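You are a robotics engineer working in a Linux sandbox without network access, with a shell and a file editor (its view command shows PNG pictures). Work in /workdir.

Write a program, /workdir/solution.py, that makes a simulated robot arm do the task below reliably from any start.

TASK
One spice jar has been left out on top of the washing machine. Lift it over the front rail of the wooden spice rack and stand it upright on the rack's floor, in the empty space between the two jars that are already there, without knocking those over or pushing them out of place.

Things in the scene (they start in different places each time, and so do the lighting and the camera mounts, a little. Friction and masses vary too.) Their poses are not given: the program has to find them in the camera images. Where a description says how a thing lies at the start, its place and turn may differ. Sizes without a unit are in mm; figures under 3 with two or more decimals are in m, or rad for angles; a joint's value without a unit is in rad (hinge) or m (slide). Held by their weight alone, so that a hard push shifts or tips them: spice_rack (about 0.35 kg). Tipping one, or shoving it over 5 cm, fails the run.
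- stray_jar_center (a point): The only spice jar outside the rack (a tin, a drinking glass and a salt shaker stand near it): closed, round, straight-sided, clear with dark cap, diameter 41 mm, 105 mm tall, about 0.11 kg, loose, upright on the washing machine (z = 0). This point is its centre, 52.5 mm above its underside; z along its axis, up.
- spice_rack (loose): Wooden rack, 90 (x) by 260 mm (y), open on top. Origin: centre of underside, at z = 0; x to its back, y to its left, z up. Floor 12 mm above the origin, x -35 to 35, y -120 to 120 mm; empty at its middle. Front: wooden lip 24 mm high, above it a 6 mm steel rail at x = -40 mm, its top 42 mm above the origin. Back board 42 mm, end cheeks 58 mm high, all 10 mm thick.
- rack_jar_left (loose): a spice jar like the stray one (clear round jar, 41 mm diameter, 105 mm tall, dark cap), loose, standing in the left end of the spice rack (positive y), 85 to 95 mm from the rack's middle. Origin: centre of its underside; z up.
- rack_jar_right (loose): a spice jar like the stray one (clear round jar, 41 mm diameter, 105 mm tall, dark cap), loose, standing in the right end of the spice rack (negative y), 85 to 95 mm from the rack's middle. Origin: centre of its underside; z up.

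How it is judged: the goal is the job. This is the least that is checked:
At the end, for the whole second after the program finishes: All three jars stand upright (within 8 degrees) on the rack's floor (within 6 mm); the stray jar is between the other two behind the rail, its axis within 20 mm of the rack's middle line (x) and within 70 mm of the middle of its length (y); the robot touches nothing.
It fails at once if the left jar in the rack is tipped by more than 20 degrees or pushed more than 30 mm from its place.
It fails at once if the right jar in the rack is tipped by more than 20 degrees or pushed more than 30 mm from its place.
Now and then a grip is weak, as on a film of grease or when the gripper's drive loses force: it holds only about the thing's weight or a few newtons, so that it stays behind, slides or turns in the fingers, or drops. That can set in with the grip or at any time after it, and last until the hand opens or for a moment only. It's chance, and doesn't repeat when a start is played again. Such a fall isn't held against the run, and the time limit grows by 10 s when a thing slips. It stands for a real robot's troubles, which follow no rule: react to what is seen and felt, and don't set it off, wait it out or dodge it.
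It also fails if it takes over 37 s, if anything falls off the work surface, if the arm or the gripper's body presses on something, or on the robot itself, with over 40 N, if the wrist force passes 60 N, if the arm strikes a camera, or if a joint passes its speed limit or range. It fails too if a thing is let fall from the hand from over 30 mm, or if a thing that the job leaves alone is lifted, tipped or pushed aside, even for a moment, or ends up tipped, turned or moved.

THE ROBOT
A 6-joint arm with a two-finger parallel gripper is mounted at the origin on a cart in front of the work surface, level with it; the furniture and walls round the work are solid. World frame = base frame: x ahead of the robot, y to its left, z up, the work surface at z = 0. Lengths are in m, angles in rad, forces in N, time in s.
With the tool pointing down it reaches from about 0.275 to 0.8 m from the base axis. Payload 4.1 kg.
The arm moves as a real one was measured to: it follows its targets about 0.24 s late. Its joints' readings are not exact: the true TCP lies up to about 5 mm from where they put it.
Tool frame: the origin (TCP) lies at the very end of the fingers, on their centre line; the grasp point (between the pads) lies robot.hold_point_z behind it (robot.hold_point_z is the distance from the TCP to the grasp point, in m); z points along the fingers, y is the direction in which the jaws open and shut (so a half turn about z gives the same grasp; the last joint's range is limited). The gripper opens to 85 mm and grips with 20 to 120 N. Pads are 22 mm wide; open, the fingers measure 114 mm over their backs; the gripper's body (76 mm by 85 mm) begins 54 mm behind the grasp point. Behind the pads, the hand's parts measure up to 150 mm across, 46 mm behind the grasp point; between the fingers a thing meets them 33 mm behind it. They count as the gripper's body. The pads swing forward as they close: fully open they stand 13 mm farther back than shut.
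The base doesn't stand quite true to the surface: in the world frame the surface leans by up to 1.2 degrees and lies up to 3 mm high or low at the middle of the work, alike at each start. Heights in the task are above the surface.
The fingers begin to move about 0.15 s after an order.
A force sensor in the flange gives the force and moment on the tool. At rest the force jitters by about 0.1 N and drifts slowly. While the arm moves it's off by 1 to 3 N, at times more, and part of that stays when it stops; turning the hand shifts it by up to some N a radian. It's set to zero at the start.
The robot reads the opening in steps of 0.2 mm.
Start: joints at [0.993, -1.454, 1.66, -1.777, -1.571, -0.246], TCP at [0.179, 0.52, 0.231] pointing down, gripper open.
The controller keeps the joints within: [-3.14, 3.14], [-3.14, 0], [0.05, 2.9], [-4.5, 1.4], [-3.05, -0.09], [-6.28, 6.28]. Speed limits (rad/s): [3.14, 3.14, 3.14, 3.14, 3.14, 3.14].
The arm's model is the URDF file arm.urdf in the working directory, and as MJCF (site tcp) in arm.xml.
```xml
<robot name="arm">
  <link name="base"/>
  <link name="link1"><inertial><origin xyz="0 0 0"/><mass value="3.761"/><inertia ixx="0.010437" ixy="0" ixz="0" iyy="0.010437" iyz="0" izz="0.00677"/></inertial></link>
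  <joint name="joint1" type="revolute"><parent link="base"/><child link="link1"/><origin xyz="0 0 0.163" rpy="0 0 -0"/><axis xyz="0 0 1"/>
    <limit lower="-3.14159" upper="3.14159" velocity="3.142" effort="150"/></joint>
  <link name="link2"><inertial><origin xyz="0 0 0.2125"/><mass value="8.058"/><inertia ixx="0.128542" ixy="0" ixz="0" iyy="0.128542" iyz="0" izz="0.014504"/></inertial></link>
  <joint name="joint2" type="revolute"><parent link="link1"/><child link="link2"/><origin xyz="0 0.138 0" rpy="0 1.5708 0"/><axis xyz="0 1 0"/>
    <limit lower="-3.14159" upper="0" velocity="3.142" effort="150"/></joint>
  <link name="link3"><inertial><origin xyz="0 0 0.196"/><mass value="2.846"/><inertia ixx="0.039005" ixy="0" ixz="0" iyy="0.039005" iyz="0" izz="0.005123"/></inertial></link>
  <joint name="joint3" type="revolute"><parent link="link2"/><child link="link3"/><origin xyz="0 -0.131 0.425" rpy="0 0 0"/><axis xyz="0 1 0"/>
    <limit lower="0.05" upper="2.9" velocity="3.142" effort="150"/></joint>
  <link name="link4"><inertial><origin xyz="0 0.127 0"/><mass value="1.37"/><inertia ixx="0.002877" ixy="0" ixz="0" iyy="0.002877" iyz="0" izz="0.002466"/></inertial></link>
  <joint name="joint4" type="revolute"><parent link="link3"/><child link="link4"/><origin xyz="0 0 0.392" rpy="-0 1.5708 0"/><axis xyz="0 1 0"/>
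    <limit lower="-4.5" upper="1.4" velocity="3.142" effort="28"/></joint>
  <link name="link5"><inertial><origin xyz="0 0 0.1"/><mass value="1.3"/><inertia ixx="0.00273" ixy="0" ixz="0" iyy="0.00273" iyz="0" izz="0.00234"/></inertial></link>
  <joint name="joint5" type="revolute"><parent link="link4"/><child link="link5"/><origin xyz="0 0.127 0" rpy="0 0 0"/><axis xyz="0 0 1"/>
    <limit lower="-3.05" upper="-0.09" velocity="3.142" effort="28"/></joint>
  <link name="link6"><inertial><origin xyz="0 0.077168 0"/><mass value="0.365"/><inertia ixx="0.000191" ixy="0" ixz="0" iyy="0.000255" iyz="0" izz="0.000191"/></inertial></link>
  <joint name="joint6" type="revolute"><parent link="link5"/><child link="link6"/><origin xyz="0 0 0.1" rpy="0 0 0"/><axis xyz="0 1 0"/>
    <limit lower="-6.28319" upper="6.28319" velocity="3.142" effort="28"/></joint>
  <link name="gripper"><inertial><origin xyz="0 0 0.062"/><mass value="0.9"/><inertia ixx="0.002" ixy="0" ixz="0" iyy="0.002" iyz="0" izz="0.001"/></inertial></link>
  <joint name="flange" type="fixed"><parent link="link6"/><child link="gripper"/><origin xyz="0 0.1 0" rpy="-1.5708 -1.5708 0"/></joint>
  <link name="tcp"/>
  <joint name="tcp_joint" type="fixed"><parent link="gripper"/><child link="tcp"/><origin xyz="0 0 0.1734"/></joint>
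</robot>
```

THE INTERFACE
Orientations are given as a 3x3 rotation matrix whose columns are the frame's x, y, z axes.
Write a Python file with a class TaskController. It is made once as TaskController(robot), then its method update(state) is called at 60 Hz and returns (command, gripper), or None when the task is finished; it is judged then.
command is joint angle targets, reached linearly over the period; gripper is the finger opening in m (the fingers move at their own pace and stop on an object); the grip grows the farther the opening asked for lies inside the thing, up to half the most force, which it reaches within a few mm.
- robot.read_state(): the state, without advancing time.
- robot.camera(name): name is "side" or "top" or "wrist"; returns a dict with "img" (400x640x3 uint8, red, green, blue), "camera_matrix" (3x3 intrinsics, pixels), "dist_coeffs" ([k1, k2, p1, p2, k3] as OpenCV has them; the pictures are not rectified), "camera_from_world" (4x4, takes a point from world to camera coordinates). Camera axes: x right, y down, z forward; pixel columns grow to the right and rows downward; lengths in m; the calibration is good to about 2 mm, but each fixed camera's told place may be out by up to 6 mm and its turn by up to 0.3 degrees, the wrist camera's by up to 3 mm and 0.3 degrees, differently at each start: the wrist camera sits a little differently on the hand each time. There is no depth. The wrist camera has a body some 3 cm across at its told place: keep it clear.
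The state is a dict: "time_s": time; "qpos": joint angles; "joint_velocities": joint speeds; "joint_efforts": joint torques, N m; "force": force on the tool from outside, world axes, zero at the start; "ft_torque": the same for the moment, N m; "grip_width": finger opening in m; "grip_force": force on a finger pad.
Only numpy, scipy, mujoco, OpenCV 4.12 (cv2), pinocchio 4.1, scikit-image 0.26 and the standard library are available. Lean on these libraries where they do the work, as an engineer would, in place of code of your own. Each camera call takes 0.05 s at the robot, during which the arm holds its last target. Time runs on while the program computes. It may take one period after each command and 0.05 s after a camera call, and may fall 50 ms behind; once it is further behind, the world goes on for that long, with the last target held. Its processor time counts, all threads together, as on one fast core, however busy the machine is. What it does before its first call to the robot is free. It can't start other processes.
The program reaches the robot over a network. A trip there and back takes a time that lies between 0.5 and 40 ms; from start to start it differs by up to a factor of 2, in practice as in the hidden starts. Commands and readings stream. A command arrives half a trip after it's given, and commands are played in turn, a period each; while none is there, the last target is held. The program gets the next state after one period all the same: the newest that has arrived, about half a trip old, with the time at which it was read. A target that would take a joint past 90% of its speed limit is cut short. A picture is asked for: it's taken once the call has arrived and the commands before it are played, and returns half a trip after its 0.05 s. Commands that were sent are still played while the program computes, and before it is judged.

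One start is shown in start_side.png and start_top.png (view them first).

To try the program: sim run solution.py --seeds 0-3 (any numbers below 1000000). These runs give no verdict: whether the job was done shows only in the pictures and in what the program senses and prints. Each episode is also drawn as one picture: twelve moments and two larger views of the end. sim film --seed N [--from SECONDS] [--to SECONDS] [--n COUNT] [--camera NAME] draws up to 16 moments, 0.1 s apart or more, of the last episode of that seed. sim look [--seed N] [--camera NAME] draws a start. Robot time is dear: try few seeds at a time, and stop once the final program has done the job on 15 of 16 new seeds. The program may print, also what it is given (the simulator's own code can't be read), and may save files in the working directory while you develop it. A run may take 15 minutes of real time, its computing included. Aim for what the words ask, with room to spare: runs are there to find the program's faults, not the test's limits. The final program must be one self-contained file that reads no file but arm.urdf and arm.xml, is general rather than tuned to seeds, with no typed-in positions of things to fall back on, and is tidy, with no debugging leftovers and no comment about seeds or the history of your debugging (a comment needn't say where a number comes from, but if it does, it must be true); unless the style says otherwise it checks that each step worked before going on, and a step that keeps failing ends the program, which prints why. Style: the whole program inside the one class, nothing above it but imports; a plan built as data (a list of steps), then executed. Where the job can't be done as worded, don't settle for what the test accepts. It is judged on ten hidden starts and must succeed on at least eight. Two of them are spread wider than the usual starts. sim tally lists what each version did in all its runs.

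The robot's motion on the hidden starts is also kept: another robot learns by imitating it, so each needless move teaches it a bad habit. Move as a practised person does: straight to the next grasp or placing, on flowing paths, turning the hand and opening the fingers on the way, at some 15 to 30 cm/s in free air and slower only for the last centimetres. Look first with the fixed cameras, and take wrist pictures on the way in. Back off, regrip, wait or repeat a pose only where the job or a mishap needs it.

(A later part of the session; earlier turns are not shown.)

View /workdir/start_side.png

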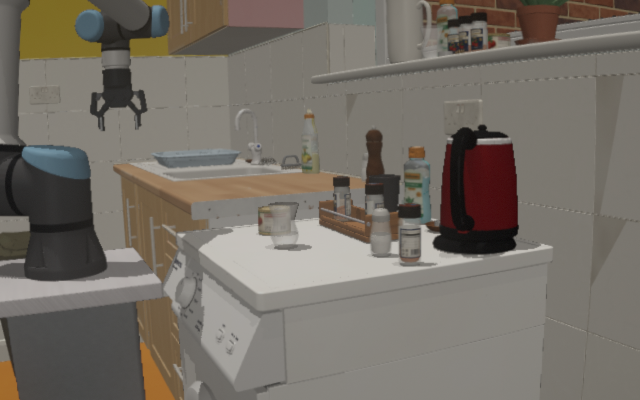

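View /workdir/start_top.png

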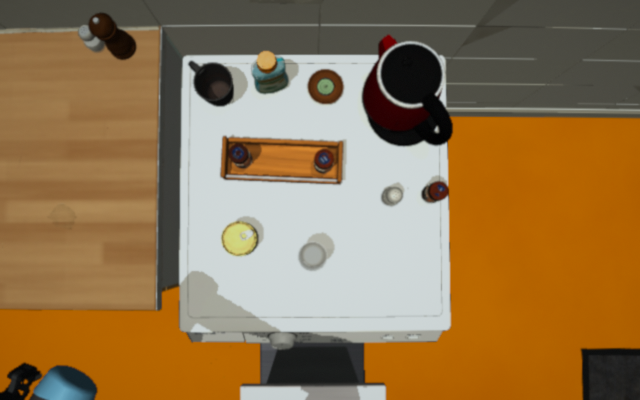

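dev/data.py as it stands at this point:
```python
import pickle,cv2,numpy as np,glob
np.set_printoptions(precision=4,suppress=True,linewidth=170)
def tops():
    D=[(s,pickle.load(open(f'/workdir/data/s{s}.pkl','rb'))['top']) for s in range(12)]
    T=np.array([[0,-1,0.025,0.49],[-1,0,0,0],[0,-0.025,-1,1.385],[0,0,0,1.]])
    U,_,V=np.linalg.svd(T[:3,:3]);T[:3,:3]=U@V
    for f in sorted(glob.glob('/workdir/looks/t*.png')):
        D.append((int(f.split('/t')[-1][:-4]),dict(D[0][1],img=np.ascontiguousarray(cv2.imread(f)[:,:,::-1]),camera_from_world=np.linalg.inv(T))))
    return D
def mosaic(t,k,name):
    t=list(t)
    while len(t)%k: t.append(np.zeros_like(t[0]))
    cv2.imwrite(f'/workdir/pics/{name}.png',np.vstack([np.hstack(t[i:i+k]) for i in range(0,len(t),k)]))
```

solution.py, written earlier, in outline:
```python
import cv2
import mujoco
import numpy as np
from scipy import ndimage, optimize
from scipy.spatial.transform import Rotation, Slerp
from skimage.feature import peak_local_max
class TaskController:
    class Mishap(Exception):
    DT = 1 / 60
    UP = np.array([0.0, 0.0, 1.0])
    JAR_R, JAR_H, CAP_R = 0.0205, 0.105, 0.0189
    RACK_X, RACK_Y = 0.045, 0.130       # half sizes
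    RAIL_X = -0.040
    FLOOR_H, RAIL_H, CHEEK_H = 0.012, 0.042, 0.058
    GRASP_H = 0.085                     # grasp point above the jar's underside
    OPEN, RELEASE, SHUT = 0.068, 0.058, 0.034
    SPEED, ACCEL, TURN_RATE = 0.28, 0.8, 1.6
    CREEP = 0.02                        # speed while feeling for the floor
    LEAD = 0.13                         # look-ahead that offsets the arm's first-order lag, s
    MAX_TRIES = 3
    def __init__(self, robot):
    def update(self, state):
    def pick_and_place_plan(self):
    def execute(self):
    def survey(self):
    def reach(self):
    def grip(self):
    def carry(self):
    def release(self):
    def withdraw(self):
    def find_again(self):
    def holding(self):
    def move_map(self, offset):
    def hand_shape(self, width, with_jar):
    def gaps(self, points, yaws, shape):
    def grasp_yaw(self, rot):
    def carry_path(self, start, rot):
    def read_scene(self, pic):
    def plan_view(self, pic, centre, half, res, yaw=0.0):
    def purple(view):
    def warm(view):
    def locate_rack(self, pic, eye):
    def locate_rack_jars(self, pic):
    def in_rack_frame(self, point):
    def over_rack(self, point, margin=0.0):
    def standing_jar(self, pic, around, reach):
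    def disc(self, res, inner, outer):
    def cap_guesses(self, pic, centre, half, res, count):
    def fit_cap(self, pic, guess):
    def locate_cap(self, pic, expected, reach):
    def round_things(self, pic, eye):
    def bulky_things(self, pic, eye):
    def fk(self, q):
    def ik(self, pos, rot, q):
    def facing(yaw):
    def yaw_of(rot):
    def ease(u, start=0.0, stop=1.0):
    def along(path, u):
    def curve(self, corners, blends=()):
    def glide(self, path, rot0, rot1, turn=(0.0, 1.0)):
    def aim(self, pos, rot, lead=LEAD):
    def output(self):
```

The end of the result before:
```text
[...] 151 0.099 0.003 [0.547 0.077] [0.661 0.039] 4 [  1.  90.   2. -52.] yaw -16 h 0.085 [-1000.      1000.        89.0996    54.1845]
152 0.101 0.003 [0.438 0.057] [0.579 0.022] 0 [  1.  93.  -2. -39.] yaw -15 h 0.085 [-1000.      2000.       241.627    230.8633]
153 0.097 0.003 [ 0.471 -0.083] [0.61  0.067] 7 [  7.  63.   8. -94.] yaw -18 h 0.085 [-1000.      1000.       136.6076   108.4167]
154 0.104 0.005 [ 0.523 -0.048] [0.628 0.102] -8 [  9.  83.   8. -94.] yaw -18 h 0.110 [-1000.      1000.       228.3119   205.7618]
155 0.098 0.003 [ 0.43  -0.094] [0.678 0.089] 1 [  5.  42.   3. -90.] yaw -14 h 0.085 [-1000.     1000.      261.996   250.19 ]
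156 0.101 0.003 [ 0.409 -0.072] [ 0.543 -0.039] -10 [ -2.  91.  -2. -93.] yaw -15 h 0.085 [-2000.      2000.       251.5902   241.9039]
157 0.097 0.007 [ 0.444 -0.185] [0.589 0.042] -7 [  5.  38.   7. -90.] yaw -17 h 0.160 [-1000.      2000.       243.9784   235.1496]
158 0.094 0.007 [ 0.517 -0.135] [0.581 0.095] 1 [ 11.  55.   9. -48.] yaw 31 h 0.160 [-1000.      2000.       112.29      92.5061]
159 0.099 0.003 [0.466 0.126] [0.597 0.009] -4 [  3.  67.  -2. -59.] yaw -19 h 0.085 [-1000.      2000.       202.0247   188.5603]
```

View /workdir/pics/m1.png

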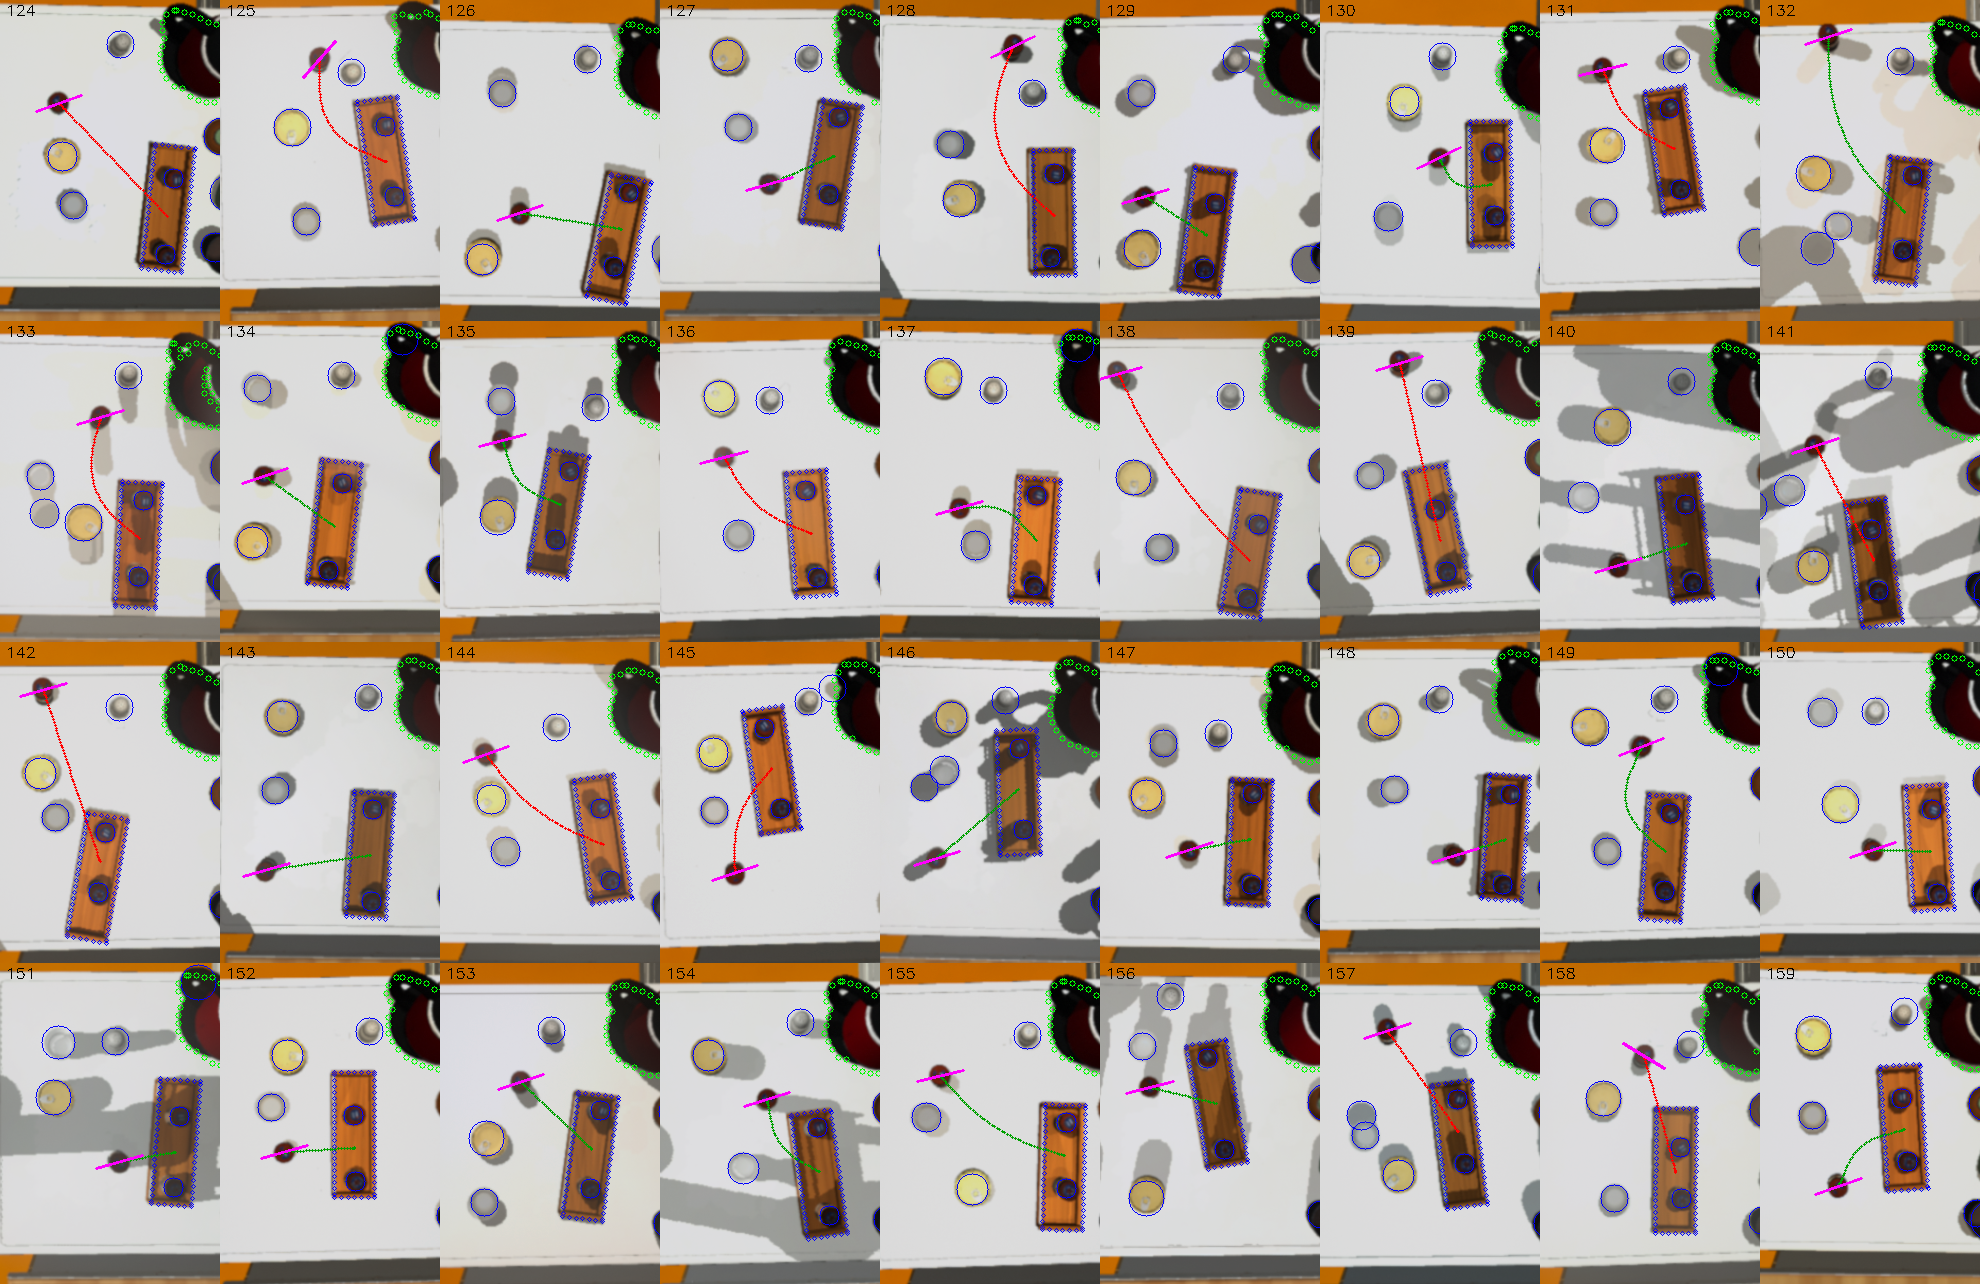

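```bash
cd /workdir; cat > dev/wrap.py <<'E'

import pickle as _pk, time as _tm
_Base = TaskController
class _Rob:
    def __init__(s, r, o): s.r, s.o, s.hold_point_z = r, o, r.hold_point_z
    def camera(s, n):
        p = s.r.camera(n); s.o._pics.append((n, s.o.state, p)); return p
    def read_state(s): return s.r.read_state()
class TaskController(_Base):
    def __init__(s, r):
        s._pics, s._log = [], []
        super().__init__(_Rob(r, s))
    def update(s, st):
        t = _tm.process_time()
        out = super().update(st)
        s._log.append((st, out, _tm.process_time() - t))
        if len(s._log) == 3: s._id = '%.3f_%.3f' % tuple(s.jar[:2]) if hasattr(s, 'jar') else 'x'
        if out is None:
            print('log', s._id)
            _pk.dump((s._log, s._pics, {k: v for k, v in vars(s).items() if isinstance(v, (np.ndarray, float))}), open('/workdir/data/r_%s.pkl' % s._id, 'wb'))
        return out
E
cat > dev/go.sh <<'E'
cd /workdir; cat solution.py dev/wrap.py $2 > dev/logged.py; sim run dev/logged.py --seeds $1
E
cat > dev/show.py <<'E'
import sys;sys.path.insert(0,'/workdir')
from data import *
from solution import *
class R: hold_point_z=.0187
c=TaskController(R())
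log,pics,v=pickle.load(open(f'/workdir/data/r_{sys.argv[1]}.pkl','rb'))
t0,t1,k=map(float,sys.argv[2:5])
print(v['jar'],v['slot'])
for i in range(1,len(log)-1,int(k)):
    s,o,cpu=log[i]
    if t0<=s['time_s']<=t1:
        p=c.fk(s['qpos'])[0];sp=np.linalg.norm(p-c.fk(log[i-1][0]['qpos'])[0])/(s['time_s']-log[i-1][0]['time_s']+1e-9)
        print('%.2f'%s['time_s'],c.fk(o[0])[0],p,'v%.3f'%sp,s['force'].round(1),'w%.4f %.4f gf%.1f'%(o[1],s['grip_width'],s['grip_force']))
print('cpu',[(round(s['time_s'],2),round(cpu,3)) for s,o,cpu in log if cpu>.012])
mosaic([p['img'][:,:,::-1] for n,s,p in pics],3,'z')
E
bash dev/go.sh 0-3
```

```text
seed 0: ran (10.2 s, 0.07 s of it while the program computed)
  peaks (forces smoothed over 0.04 s; joint_speed as a share of its limit): {'wrist_N': 21.44, 'joint_speed': 0.28}
  printed:
    Done: the jar stands in the rack.
    log 0.442_-0.225
seed 1: ran (8.15 s, 0.07 s of it while the program computed)
  peaks (forces smoothed over 0.04 s; joint_speed as a share of its limit): {'wrist_N': 19.22, 'joint_speed': 0.37}
  printed:
    Done: the jar stands in the rack.
    log 0.499_0.159
seed 2: ran (8.33 s, 0.07 s of it while the program computed)
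  peaks (forces smoothed over 0.04 s; joint_speed as a share of its limit): {'wrist_N': 17.65, 'joint_speed': 0.22}
  printed:
    Done: the jar stands in the rack.
    log 0.563_0.169
seed 3: ran (8.62 s, 0.07 s of it while the program computed)
  peaks (forces smoothed over 0.04 s; joint_speed as a share of its limit): {'wrist_N': 17.16, 'joint_speed': 0.27}
  printed:
    Done: the jar stands in the rack.
    log 0.509_0.030
seed 0 drawn, picture: /workdir/pics/film_19_0.png
seed 1 drawn, picture: /workdir/pics/film_19_1.png
seed 2 drawn, picture: /workdir/pics/film_19_2.png
seed 3 drawn, picture: /workdir/pics/film_19_3.png
4 run
```

```bash
cd /workdir; python3 dev/show.py 0.499_0.159 1.5 9 3
```

View /workdir/pics/z.png

View /workdir/pics/film_19_0.png

```text
[0.5005 0.1574 0.0026] [0.641  0.1191 0.0146]
1.54 [0.4195 0.2463 0.2198] [0.3722 0.3023 0.2259] v0.280 [0.2 0.7 0.3] w0.0680 0.0680 gf0.0
1.59 [0.4288 0.2358 0.2186] [0.3814 0.2918 0.2247] v0.280 [-0.7  1.8 -0.5] w0.0680 0.0680 gf0.0
1.64 [0.4381 0.2254 0.2174] [0.3906 0.2814 0.2235] v0.279 [-0.7  2.  -0.3] w0.0680 0.0680 gf0.0
1.69 [0.4473 0.2149 0.2158] [0.3999 0.2709 0.2224] v0.280 [-0.2  0.5  0. ] w0.0680 0.0680 gf0.0
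1.74 [0.4564 0.2047 0.2126] [0.4092 0.2605 0.2213] v0.280 [-0.8  0.6 -0.5] w0.0680 0.0680 gf0.0
1.79 [0.4654 0.1945 0.2086] [0.4184 0.25   0.2201] v0.280 [-1.1  1.5  0.5] w0.0680 0.0680 gf0.0
1.84 [0.4742 0.1846 0.2035] [0.4277 0.2396 0.2186] v0.280 [0.2 1.1 1.5] w0.0680 0.0680 gf0.0
1.89 [0.4826 0.1752 0.1968] [0.4369 0.2293 0.2167] v0.280 [-0.1  0.5  1.1] w0.0680 0.0680 gf0.0
1.94 [0.4902 0.1666 0.1886] [0.446  0.219  0.2142] v0.279 [1.4 1.5 0.3] w0.0680 0.0680 gf0.0
1.99 [0.4962 0.1601 0.1789] [0.455  0.2088 0.2108] v0.280 [-0.1  0.8  0.6] w0.0680 0.0680 gf0.0
2.04 [0.4998 0.1563 0.1689] [0.4638 0.1989 0.2064] v0.278 [-0.4  0.8  0.9] w0.0680 0.0680 gf0.0
2.09 [0.5017 0.1544 0.1586] [0.4722 0.1895 0.2009] v0.272 [1.  0.3 0.4] w0.0680 0.0680 gf0.0
2.14 [0.5026 0.1536 0.1473] [0.4796 0.181  0.1941] v0.258 [0.7 1.4 0.5] w0.0680 0.0680 gf0.0
2.25 [0.5035 0.1527 0.137 ] [0.4916 0.1672 0.1767] v0.209 [ 1.8  0.3 -0.7] w0.0680 0.0680 gf0.0
2.30 [0.5023 0.154  0.1239] [0.4951 0.1631 0.1692] v0.174 [1.3 0.4 0.3] w0.0680 0.0680 gf0.0
2.35 [0.4996 0.1568 0.1091] [0.4978 0.16   0.1619] v0.165 [0.9 0.3 0.9] w0.0680 0.0680 gf0.0
2.40 [0.4992 0.1572 0.0966] [0.4997 0.1579 0.1538] v0.177 [ 0.7 -0.5  1.9] w0.0680 0.0680 gf0.0
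2.45 [0.4994 0.1573 0.0886] [0.5008 0.1568 0.1442] v0.200 [ 0.7 -0.6  1.2] w0.0680 0.0680 gf0.0
2.50 [0.4998 0.1573 0.0839] [0.5011 0.1566 0.1335] v0.218 [0.8 0.6 0.6] w0.0680 0.0680 gf0.0
2.55 [0.5    0.1574 0.0813] [0.501  0.1566 0.1226] v0.215 [ 0.4  0.6 -0.4] w0.0680 0.0680 gf0.0
2.60 [0.5002 0.1574 0.0807] [0.5007 0.1568 0.1125] v0.193 [ 0.   0.7 -0.4] w0.0680 0.0680 gf0.0
2.65 [0.5004 0.1574 0.0826] [0.5006 0.1569 0.1039] v0.161 [0.5 0.6 0.1] w0.0680 0.0680 gf0.0
2.70 [0.5005 0.1574 0.0851] [0.5004 0.157  0.0971] v0.124 [ 0.2  0.2 -0.2] w0.0680 0.0680 gf0.0
2.75 [0.5005 0.1574 0.0866] [0.5003 0.1571 0.0922] v0.084 [ 0.7  0.1 -0.2] w0.0680 0.0680 gf0.0
2.80 [0.5005 0.1575 0.0876] [0.5003 0.1572 0.0893] v0.044 [ 0.2  0.5 -0.1] w0.0340 0.0680 gf0.0
2.85 [0.5005 0.1575 0.0876] [0.5003 0.1573 0.0878] v0.024 [0.6 0.4 0.2] w0.0340 0.0680 gf0.0
2.90 [0.5005 0.1575 0.0876] [0.5003 0.1573 0.0873] v0.007 [0.1 0.4 0. ] w0.0340 0.0680 gf0.0
2.95 [0.5005 0.1575 0.0876] [0.5004 0.1574 0.0871] v0.002 [0.1 0.4 0.2] w0.0340 0.0680 gf0.0
3.00 [0.5005 0.1575 0.0876] [0.5004 0.1574 0.0872] v0.002 [-0.3  0.4  0.5] w0.0340 0.0633 gf0.0
3.05 [0.5005 0.1575 0.0876] [0.5004 0.1574 0.0873] v0.002 [0.2 0.3 0.4] w0.0340 0.0562 gf0.0
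3.10 [0.5005 0.1575 0.0876] [0.5004 0.1574 0.0874] v0.001 [-0.2  0.5  0.6] w0.0340 0.0487 gf0.0
3.15 [0.5005 0.1575 0.0876] [0.5005 0.1574 0.0875] v0.003 [1.2 0.7 1. ] w0.0340 0.0412 gf0.1
3.20 [0.5005 0.1575 0.0889] [0.5007 0.1575 0.0878] v0.001 [0.5 0.4 2.8] w0.0340 0.0395 gf60.2
3.25 [0.5004 0.1575 0.0919] [0.5007 0.1574 0.0878] v0.000 [1.2 0.4 2.6] w0.0340 0.0395 gf60.3
3.30 [0.5004 0.1574 0.0985] [0.5006 0.1574 0.0879] v0.004 [-0.  -0.  -0.1] w0.0340 0.0395 gf60.2
3.35 [0.5002 0.1574 0.1082] [0.5003 0.1574 0.0882] v0.013 [-0.2 -0.1 -1.8] w0.0340 0.0395 gf60.4
3.40 [0.5    0.1574 0.1198] [0.5002 0.1574 0.0896] v0.038 [ 0.3  0.2 -1.9] w0.0340 0.0395 gf60.4
3.45 [0.4997 0.1574 0.1334] [0.5002 0.1574 0.0926] v0.072 [ 0.2  0.8 -2.5] w0.0340 0.0395 gf60.4
3.50 [0.4993 0.1574 0.1491] [0.5001 0.1574 0.0975] v0.111 [ 0.3  0.7 -3.6] w0.0340 0.0395 gf60.4
3.55 [0.5012 0.1568 0.1635] [0.5001 0.1574 0.1044] v0.152 [ 0.4  0.9 -3.3] w0.0340 0.0395 gf60.4
3.60 [0.5066 0.1553 0.173 ] [0.5002 0.1574 0.1134] v0.191 [ 0.3  0.1 -4. ] w0.0340 0.0395 gf60.4
3.65 [0.5136 0.1535 0.1769] [0.5005 0.1573 0.124 ] v0.221 [-0.4  0.6 -3.2] w0.0340 0.0395 gf60.4
3.70 [0.521  0.1516 0.1787] [0.5017 0.1571 0.1354] v0.230 [-0.5  0.3 -2.3] w0.0340 0.0395 gf60.4
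3.75 [0.5295 0.1493 0.1792] [0.504  0.1566 0.1461] v0.212 [ 0.8  0.9 -1.2] w0.0340 0.0395 gf60.4
3.80 [0.5395 0.1465 0.1785] [0.5074 0.1557 0.1551] v0.185 [ 0.3  0.8 -0.8] w0.0340 0.0395 gf60.4
3.85 [0.5512 0.1433 0.1759] [0.5119 0.1545 0.1622] v0.165 [-0.   1.1 -1.2] w0.0340 0.0395 gf60.4
3.90 [0.565  0.1394 0.172 ] [0.5176 0.1529 0.1673] v0.156 [-1.3  0.9 -1. ] w0.0340 0.0395 gf60.4
3.95 [0.5809 0.1349 0.1717] [0.5246 0.151  0.1708] v0.164 [-1.7  0.6 -2.2] w0.0340 0.0395 gf60.4
4.00 [0.5967 0.1304 0.1715] [0.5331 0.1487 0.1725] v0.188 [-0.9  1.5 -1.5] w0.0340 0.0395 gf60.4
4.05 [0.6111 0.1265 0.1715] [0.5432 0.146  0.173 ] v0.220 [-0.6  1.8 -1. ] w0.0340 0.0395 gf60.4
4.10 [0.6239 0.123  0.1715] [0.5549 0.1427 0.1732] v0.252 [-0.7  1.4 -1.7] w0.0340 0.0395 gf60.4
4.15 [0.6341 0.1204 0.1717] [0.5677 0.1393 0.1731] v0.269 [ 0.7  0.8 -0.9] w0.0340 0.0395 gf60.4
4.20 [0.6408 0.1187 0.169 ] [0.5809 0.1356 0.173 ] v0.274 [ 0.4  0.8 -1.4] w0.0340 0.0395 gf60.4
4.25 [0.6445 0.1179 0.1633] [0.5939 0.132  0.1729] v0.265 [ 1.1  0.4 -1.8] w0.0340 0.0395 gf60.4
4.30 [0.6462 0.1175 0.1564] [0.606  0.1287 0.1725] v0.241 [ 2.3  1.4 -1.1] w0.0340 0.0395 gf60.4
4.35 [0.6468 0.1174 0.1486] [0.6165 0.1258 0.1712] v0.206 [ 2.2  1.4 -0.1] w0.0340 0.0395 gf60.4
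4.46 [0.6461 0.1176 0.1389] [0.6323 0.1214 0.1642] v0.144 [ 1.8  1.4 -0.6] w0.0340 0.0395 gf60.4
4.51 [0.6437 0.1183 0.1269] [0.6368 0.1201 0.1599] v0.117 [ 1.7  1.8 -1.3] w0.0340 0.0395 gf60.4
4.56 [0.6404 0.1191 0.1147] [0.64   0.1193 0.1556] v0.110 [ 2.1  1.7 -0.1] w0.0340 0.0395 gf60.4
4.61 [0.6403 0.1191 0.1065] [0.6419 0.1187 0.1499] v0.131 [2.2 1.5 0.2] w0.0340 0.0395 gf60.4
4.66 [0.6406 0.1191 0.1033] [0.6426 0.1186 0.1427] v0.155 [ 2.3  1.3 -0.8] w0.0340 0.0395 gf60.4
4.71 [0.6408 0.1191 0.1026] [0.6425 0.1186 0.1344] v0.170 [ 2.2  0.7 -1.7] w0.0340 0.0395 gf60.4
4.76 [0.6409 0.1191 0.1045] [0.642  0.1188 0.1263] v0.156 [ 1.6  1.2 -1.6] w0.0340 0.0395 gf60.4
4.81 [0.641  0.1191 0.1068] [0.6416 0.1189 0.1196] v0.120 [ 1.3  1.8 -1.8] w0.0340 0.0395 gf60.4
4.86 [0.641  0.1191 0.1085] [0.6413 0.1189 0.1145] v0.090 [ 1.5  1.9 -2.2] w0.0340 0.0395 gf60.4
4.91 [0.641  0.1191 0.1096] [0.6411 0.119  0.1113] v0.052 [ 1.   1.6 -2.3] w0.0340 0.0395 gf60.4
4.96 [0.641  0.1191 0.1096] [0.641  0.119  0.1098] v0.024 [ 0.9  1.3 -1.9] w0.0340 0.0395 gf60.4
5.01 [0.641  0.1191 0.1096] [0.641  0.1191 0.1091] v0.008 [ 1.1  1.8 -1.5] w0.0340 0.0395 gf60.4
5.06 [0.641  0.1191 0.1096] [0.641  0.1191 0.109 ] v0.001 [ 1.5  1.7 -0.7] w0.0340 0.0395 gf60.4
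5.11 [0.641  0.1191 0.1096] [0.6409 0.1191 0.1091] v0.001 [ 1.5  1.5 -0.9] w0.0340 0.0395 gf60.4
5.16 [0.641  0.1191 0.106 ] [0.6409 0.1191 0.1091] v0.000 [ 1.5  1.6 -1. ] w0.0340 0.0395 gf60.4
5.21 [0.641  0.1191 0.105 ] [0.6409 0.1191 0.1092] v0.002 [ 1.5  1.6 -0.4] w0.0340 0.0395 gf60.4
5.26 [0.641  0.1191 0.104 ] [0.641  0.1191 0.1088] v0.010 [ 1.2  2.1 -0.8] w0.0340 0.0395 gf60.4
5.31 [0.641  0.1191 0.103 ] [0.641  0.1191 0.108 ] v0.017 [ 1.1  1.9 -0.9] w0.0340 0.0395 gf60.4
5.36 [0.641  0.1191 0.102 ] [0.6409 0.1191 0.1071] v0.018 [ 1.3  1.6 -1. ] w0.0340 0.0395 gf60.4
5.41 [0.641  0.1191 0.101 ] [0.6409 0.1191 0.1061] v0.020 [ 1.1  1.3 -1.1] w0.0340 0.0395 gf60.4
5.46 [0.641  0.1191 0.1   ] [0.6409 0.1191 0.1051] v0.019 [ 1.3  1.5 -1.1] w0.0340 0.0395 gf60.4
5.51 [0.641  0.1191 0.099 ] [0.6409 0.1191 0.1041] v0.021 [ 1.4  1.6 -1.1] w0.0340 0.0395 gf60.4
5.56 [0.641  0.1191 0.098 ] [0.6409 0.1191 0.1031] v0.019 [ 1.8  1.7 -1. ] w0.0340 0.0395 gf60.4
5.61 [0.641  0.1191 0.097 ] [0.6409 0.1191 0.1021] v0.021 [ 1.   1.9 -1.1] w0.0340 0.0395 gf60.4
5.66 [0.641  0.1191 0.096 ] [0.6409 0.1191 0.1011] v0.019 [ 0.9  1.8 -0.9] w0.0340 0.0395 gf60.4
5.71 [0.641  0.1191 0.095 ] [0.6409 0.1191 0.1001] v0.021 [ 1.2  1.6 -1.5] w0.0340 0.0395 gf60.4
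5.76 [0.641  0.1191 0.094 ] [0.6409 0.1191 0.0991] v0.022 [ 1.2  1.8 -1.1] w0.0340 0.0395 gf60.4
5.81 [0.641  0.1191 0.0982] [0.641  0.1191 0.0982] v0.014 [-0.3  0.5  9.8] w0.0580 0.0395 gf61.6
5.86 [0.641  0.1191 0.0982] [0.6414 0.1191 0.0981] v0.009 [-2.1  0.8 19.5] w0.0580 0.0395 gf62.8
5.91 [0.641  0.1191 0.0982] [0.6417 0.1191 0.0981] v0.004 [-2.4  1.6 19.8] w0.0580 0.0395 gf63.1
5.96 [0.641  0.1191 0.0982] [0.6416 0.1191 0.0982] v0.002 [-1.   1.8 14.7] w0.0580 0.0395 gf62.2
6.01 [0.641  0.1191 0.0982] [0.6412 0.1191 0.0978] v0.019 [ 0.9  1.8 -0.1] w0.0580 0.0441 gf0.0
6.06 [0.641  0.1191 0.0988] [0.641  0.1191 0.0975] v0.003 [1.4 1.5 0.1] w0.0580 0.0515 gf0.0
6.11 [0.641  0.1191 0.1009] [0.641  0.1191 0.0976] v0.004 [1.2 1.8 0.4] w0.0580 0.0574 gf0.0
6.16 [0.6409 0.1191 0.1067] [0.641  0.1191 0.0978] v0.004 [ 1.6  1.7 -0.1] w0.0580 0.0580 gf0.0
6.21 [0.6408 0.1191 0.115 ] [0.6409 0.1191 0.0983] v0.014 [1.1 1.8 0.1] w0.0580 0.0580 gf0.0
6.26 [0.6406 0.1191 0.1263] [0.6409 0.1191 0.0994] v0.029 [ 1.   2.2 -0.7] w0.0580 0.0580 gf0.0
6.31 [0.6404 0.1191 0.1392] [0.6408 0.1191 0.1019] v0.060 [ 1.5  1.5 -1.2] w0.0580 0.0580 gf0.0
6.36 [0.6401 0.1191 0.1542] [0.6408 0.1191 0.1062] v0.100 [ 1.4  2.1 -1.6] w0.0580 0.0580 gf0.0
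6.41 [0.6399 0.1191 0.1683] [0.6408 0.119  0.1125] v0.139 [ 1.6  2.  -1. ] w0.0580 0.0580 gf0.0
6.46 [0.64   0.1191 0.178 ] [0.6408 0.1191 0.1207] v0.179 [ 1.2  1.6 -1.9] w0.0580 0.0580 gf0.0
6.51 [0.6402 0.1191 0.1826] [0.6409 0.1191 0.1308] v0.212 [ 1.7  1.4 -0.9] w0.0580 0.0580 gf0.0
6.56 [0.6406 0.1191 0.1849] [0.641  0.1191 0.1418] v0.220 [ 1.3  2.1 -0.1] w0.0580 0.0580 gf0.0
6.61 [0.6408 0.1191 0.1852] [0.6411 0.1191 0.1522] v0.204 [ 1.   1.8 -0.3] w0.0580 0.0580 gf0.0
6.66 [0.6409 0.1191 0.1832] [0.6412 0.1191 0.1612] v0.170 [0.7 1.2 0.3] w0.0580 0.0580 gf0.0
6.71 [0.641  0.1191 0.1807] [0.6412 0.1191 0.1683] v0.128 [0.4 1.  1.5] w0.0580 0.0580 gf0.0
6.76 [0.641  0.1191 0.1792] [0.6412 0.1191 0.1734] v0.087 [1.3 1.5 1. ] w0.0580 0.0580 gf0.0
cpu [(0.02, 0.109)]
```

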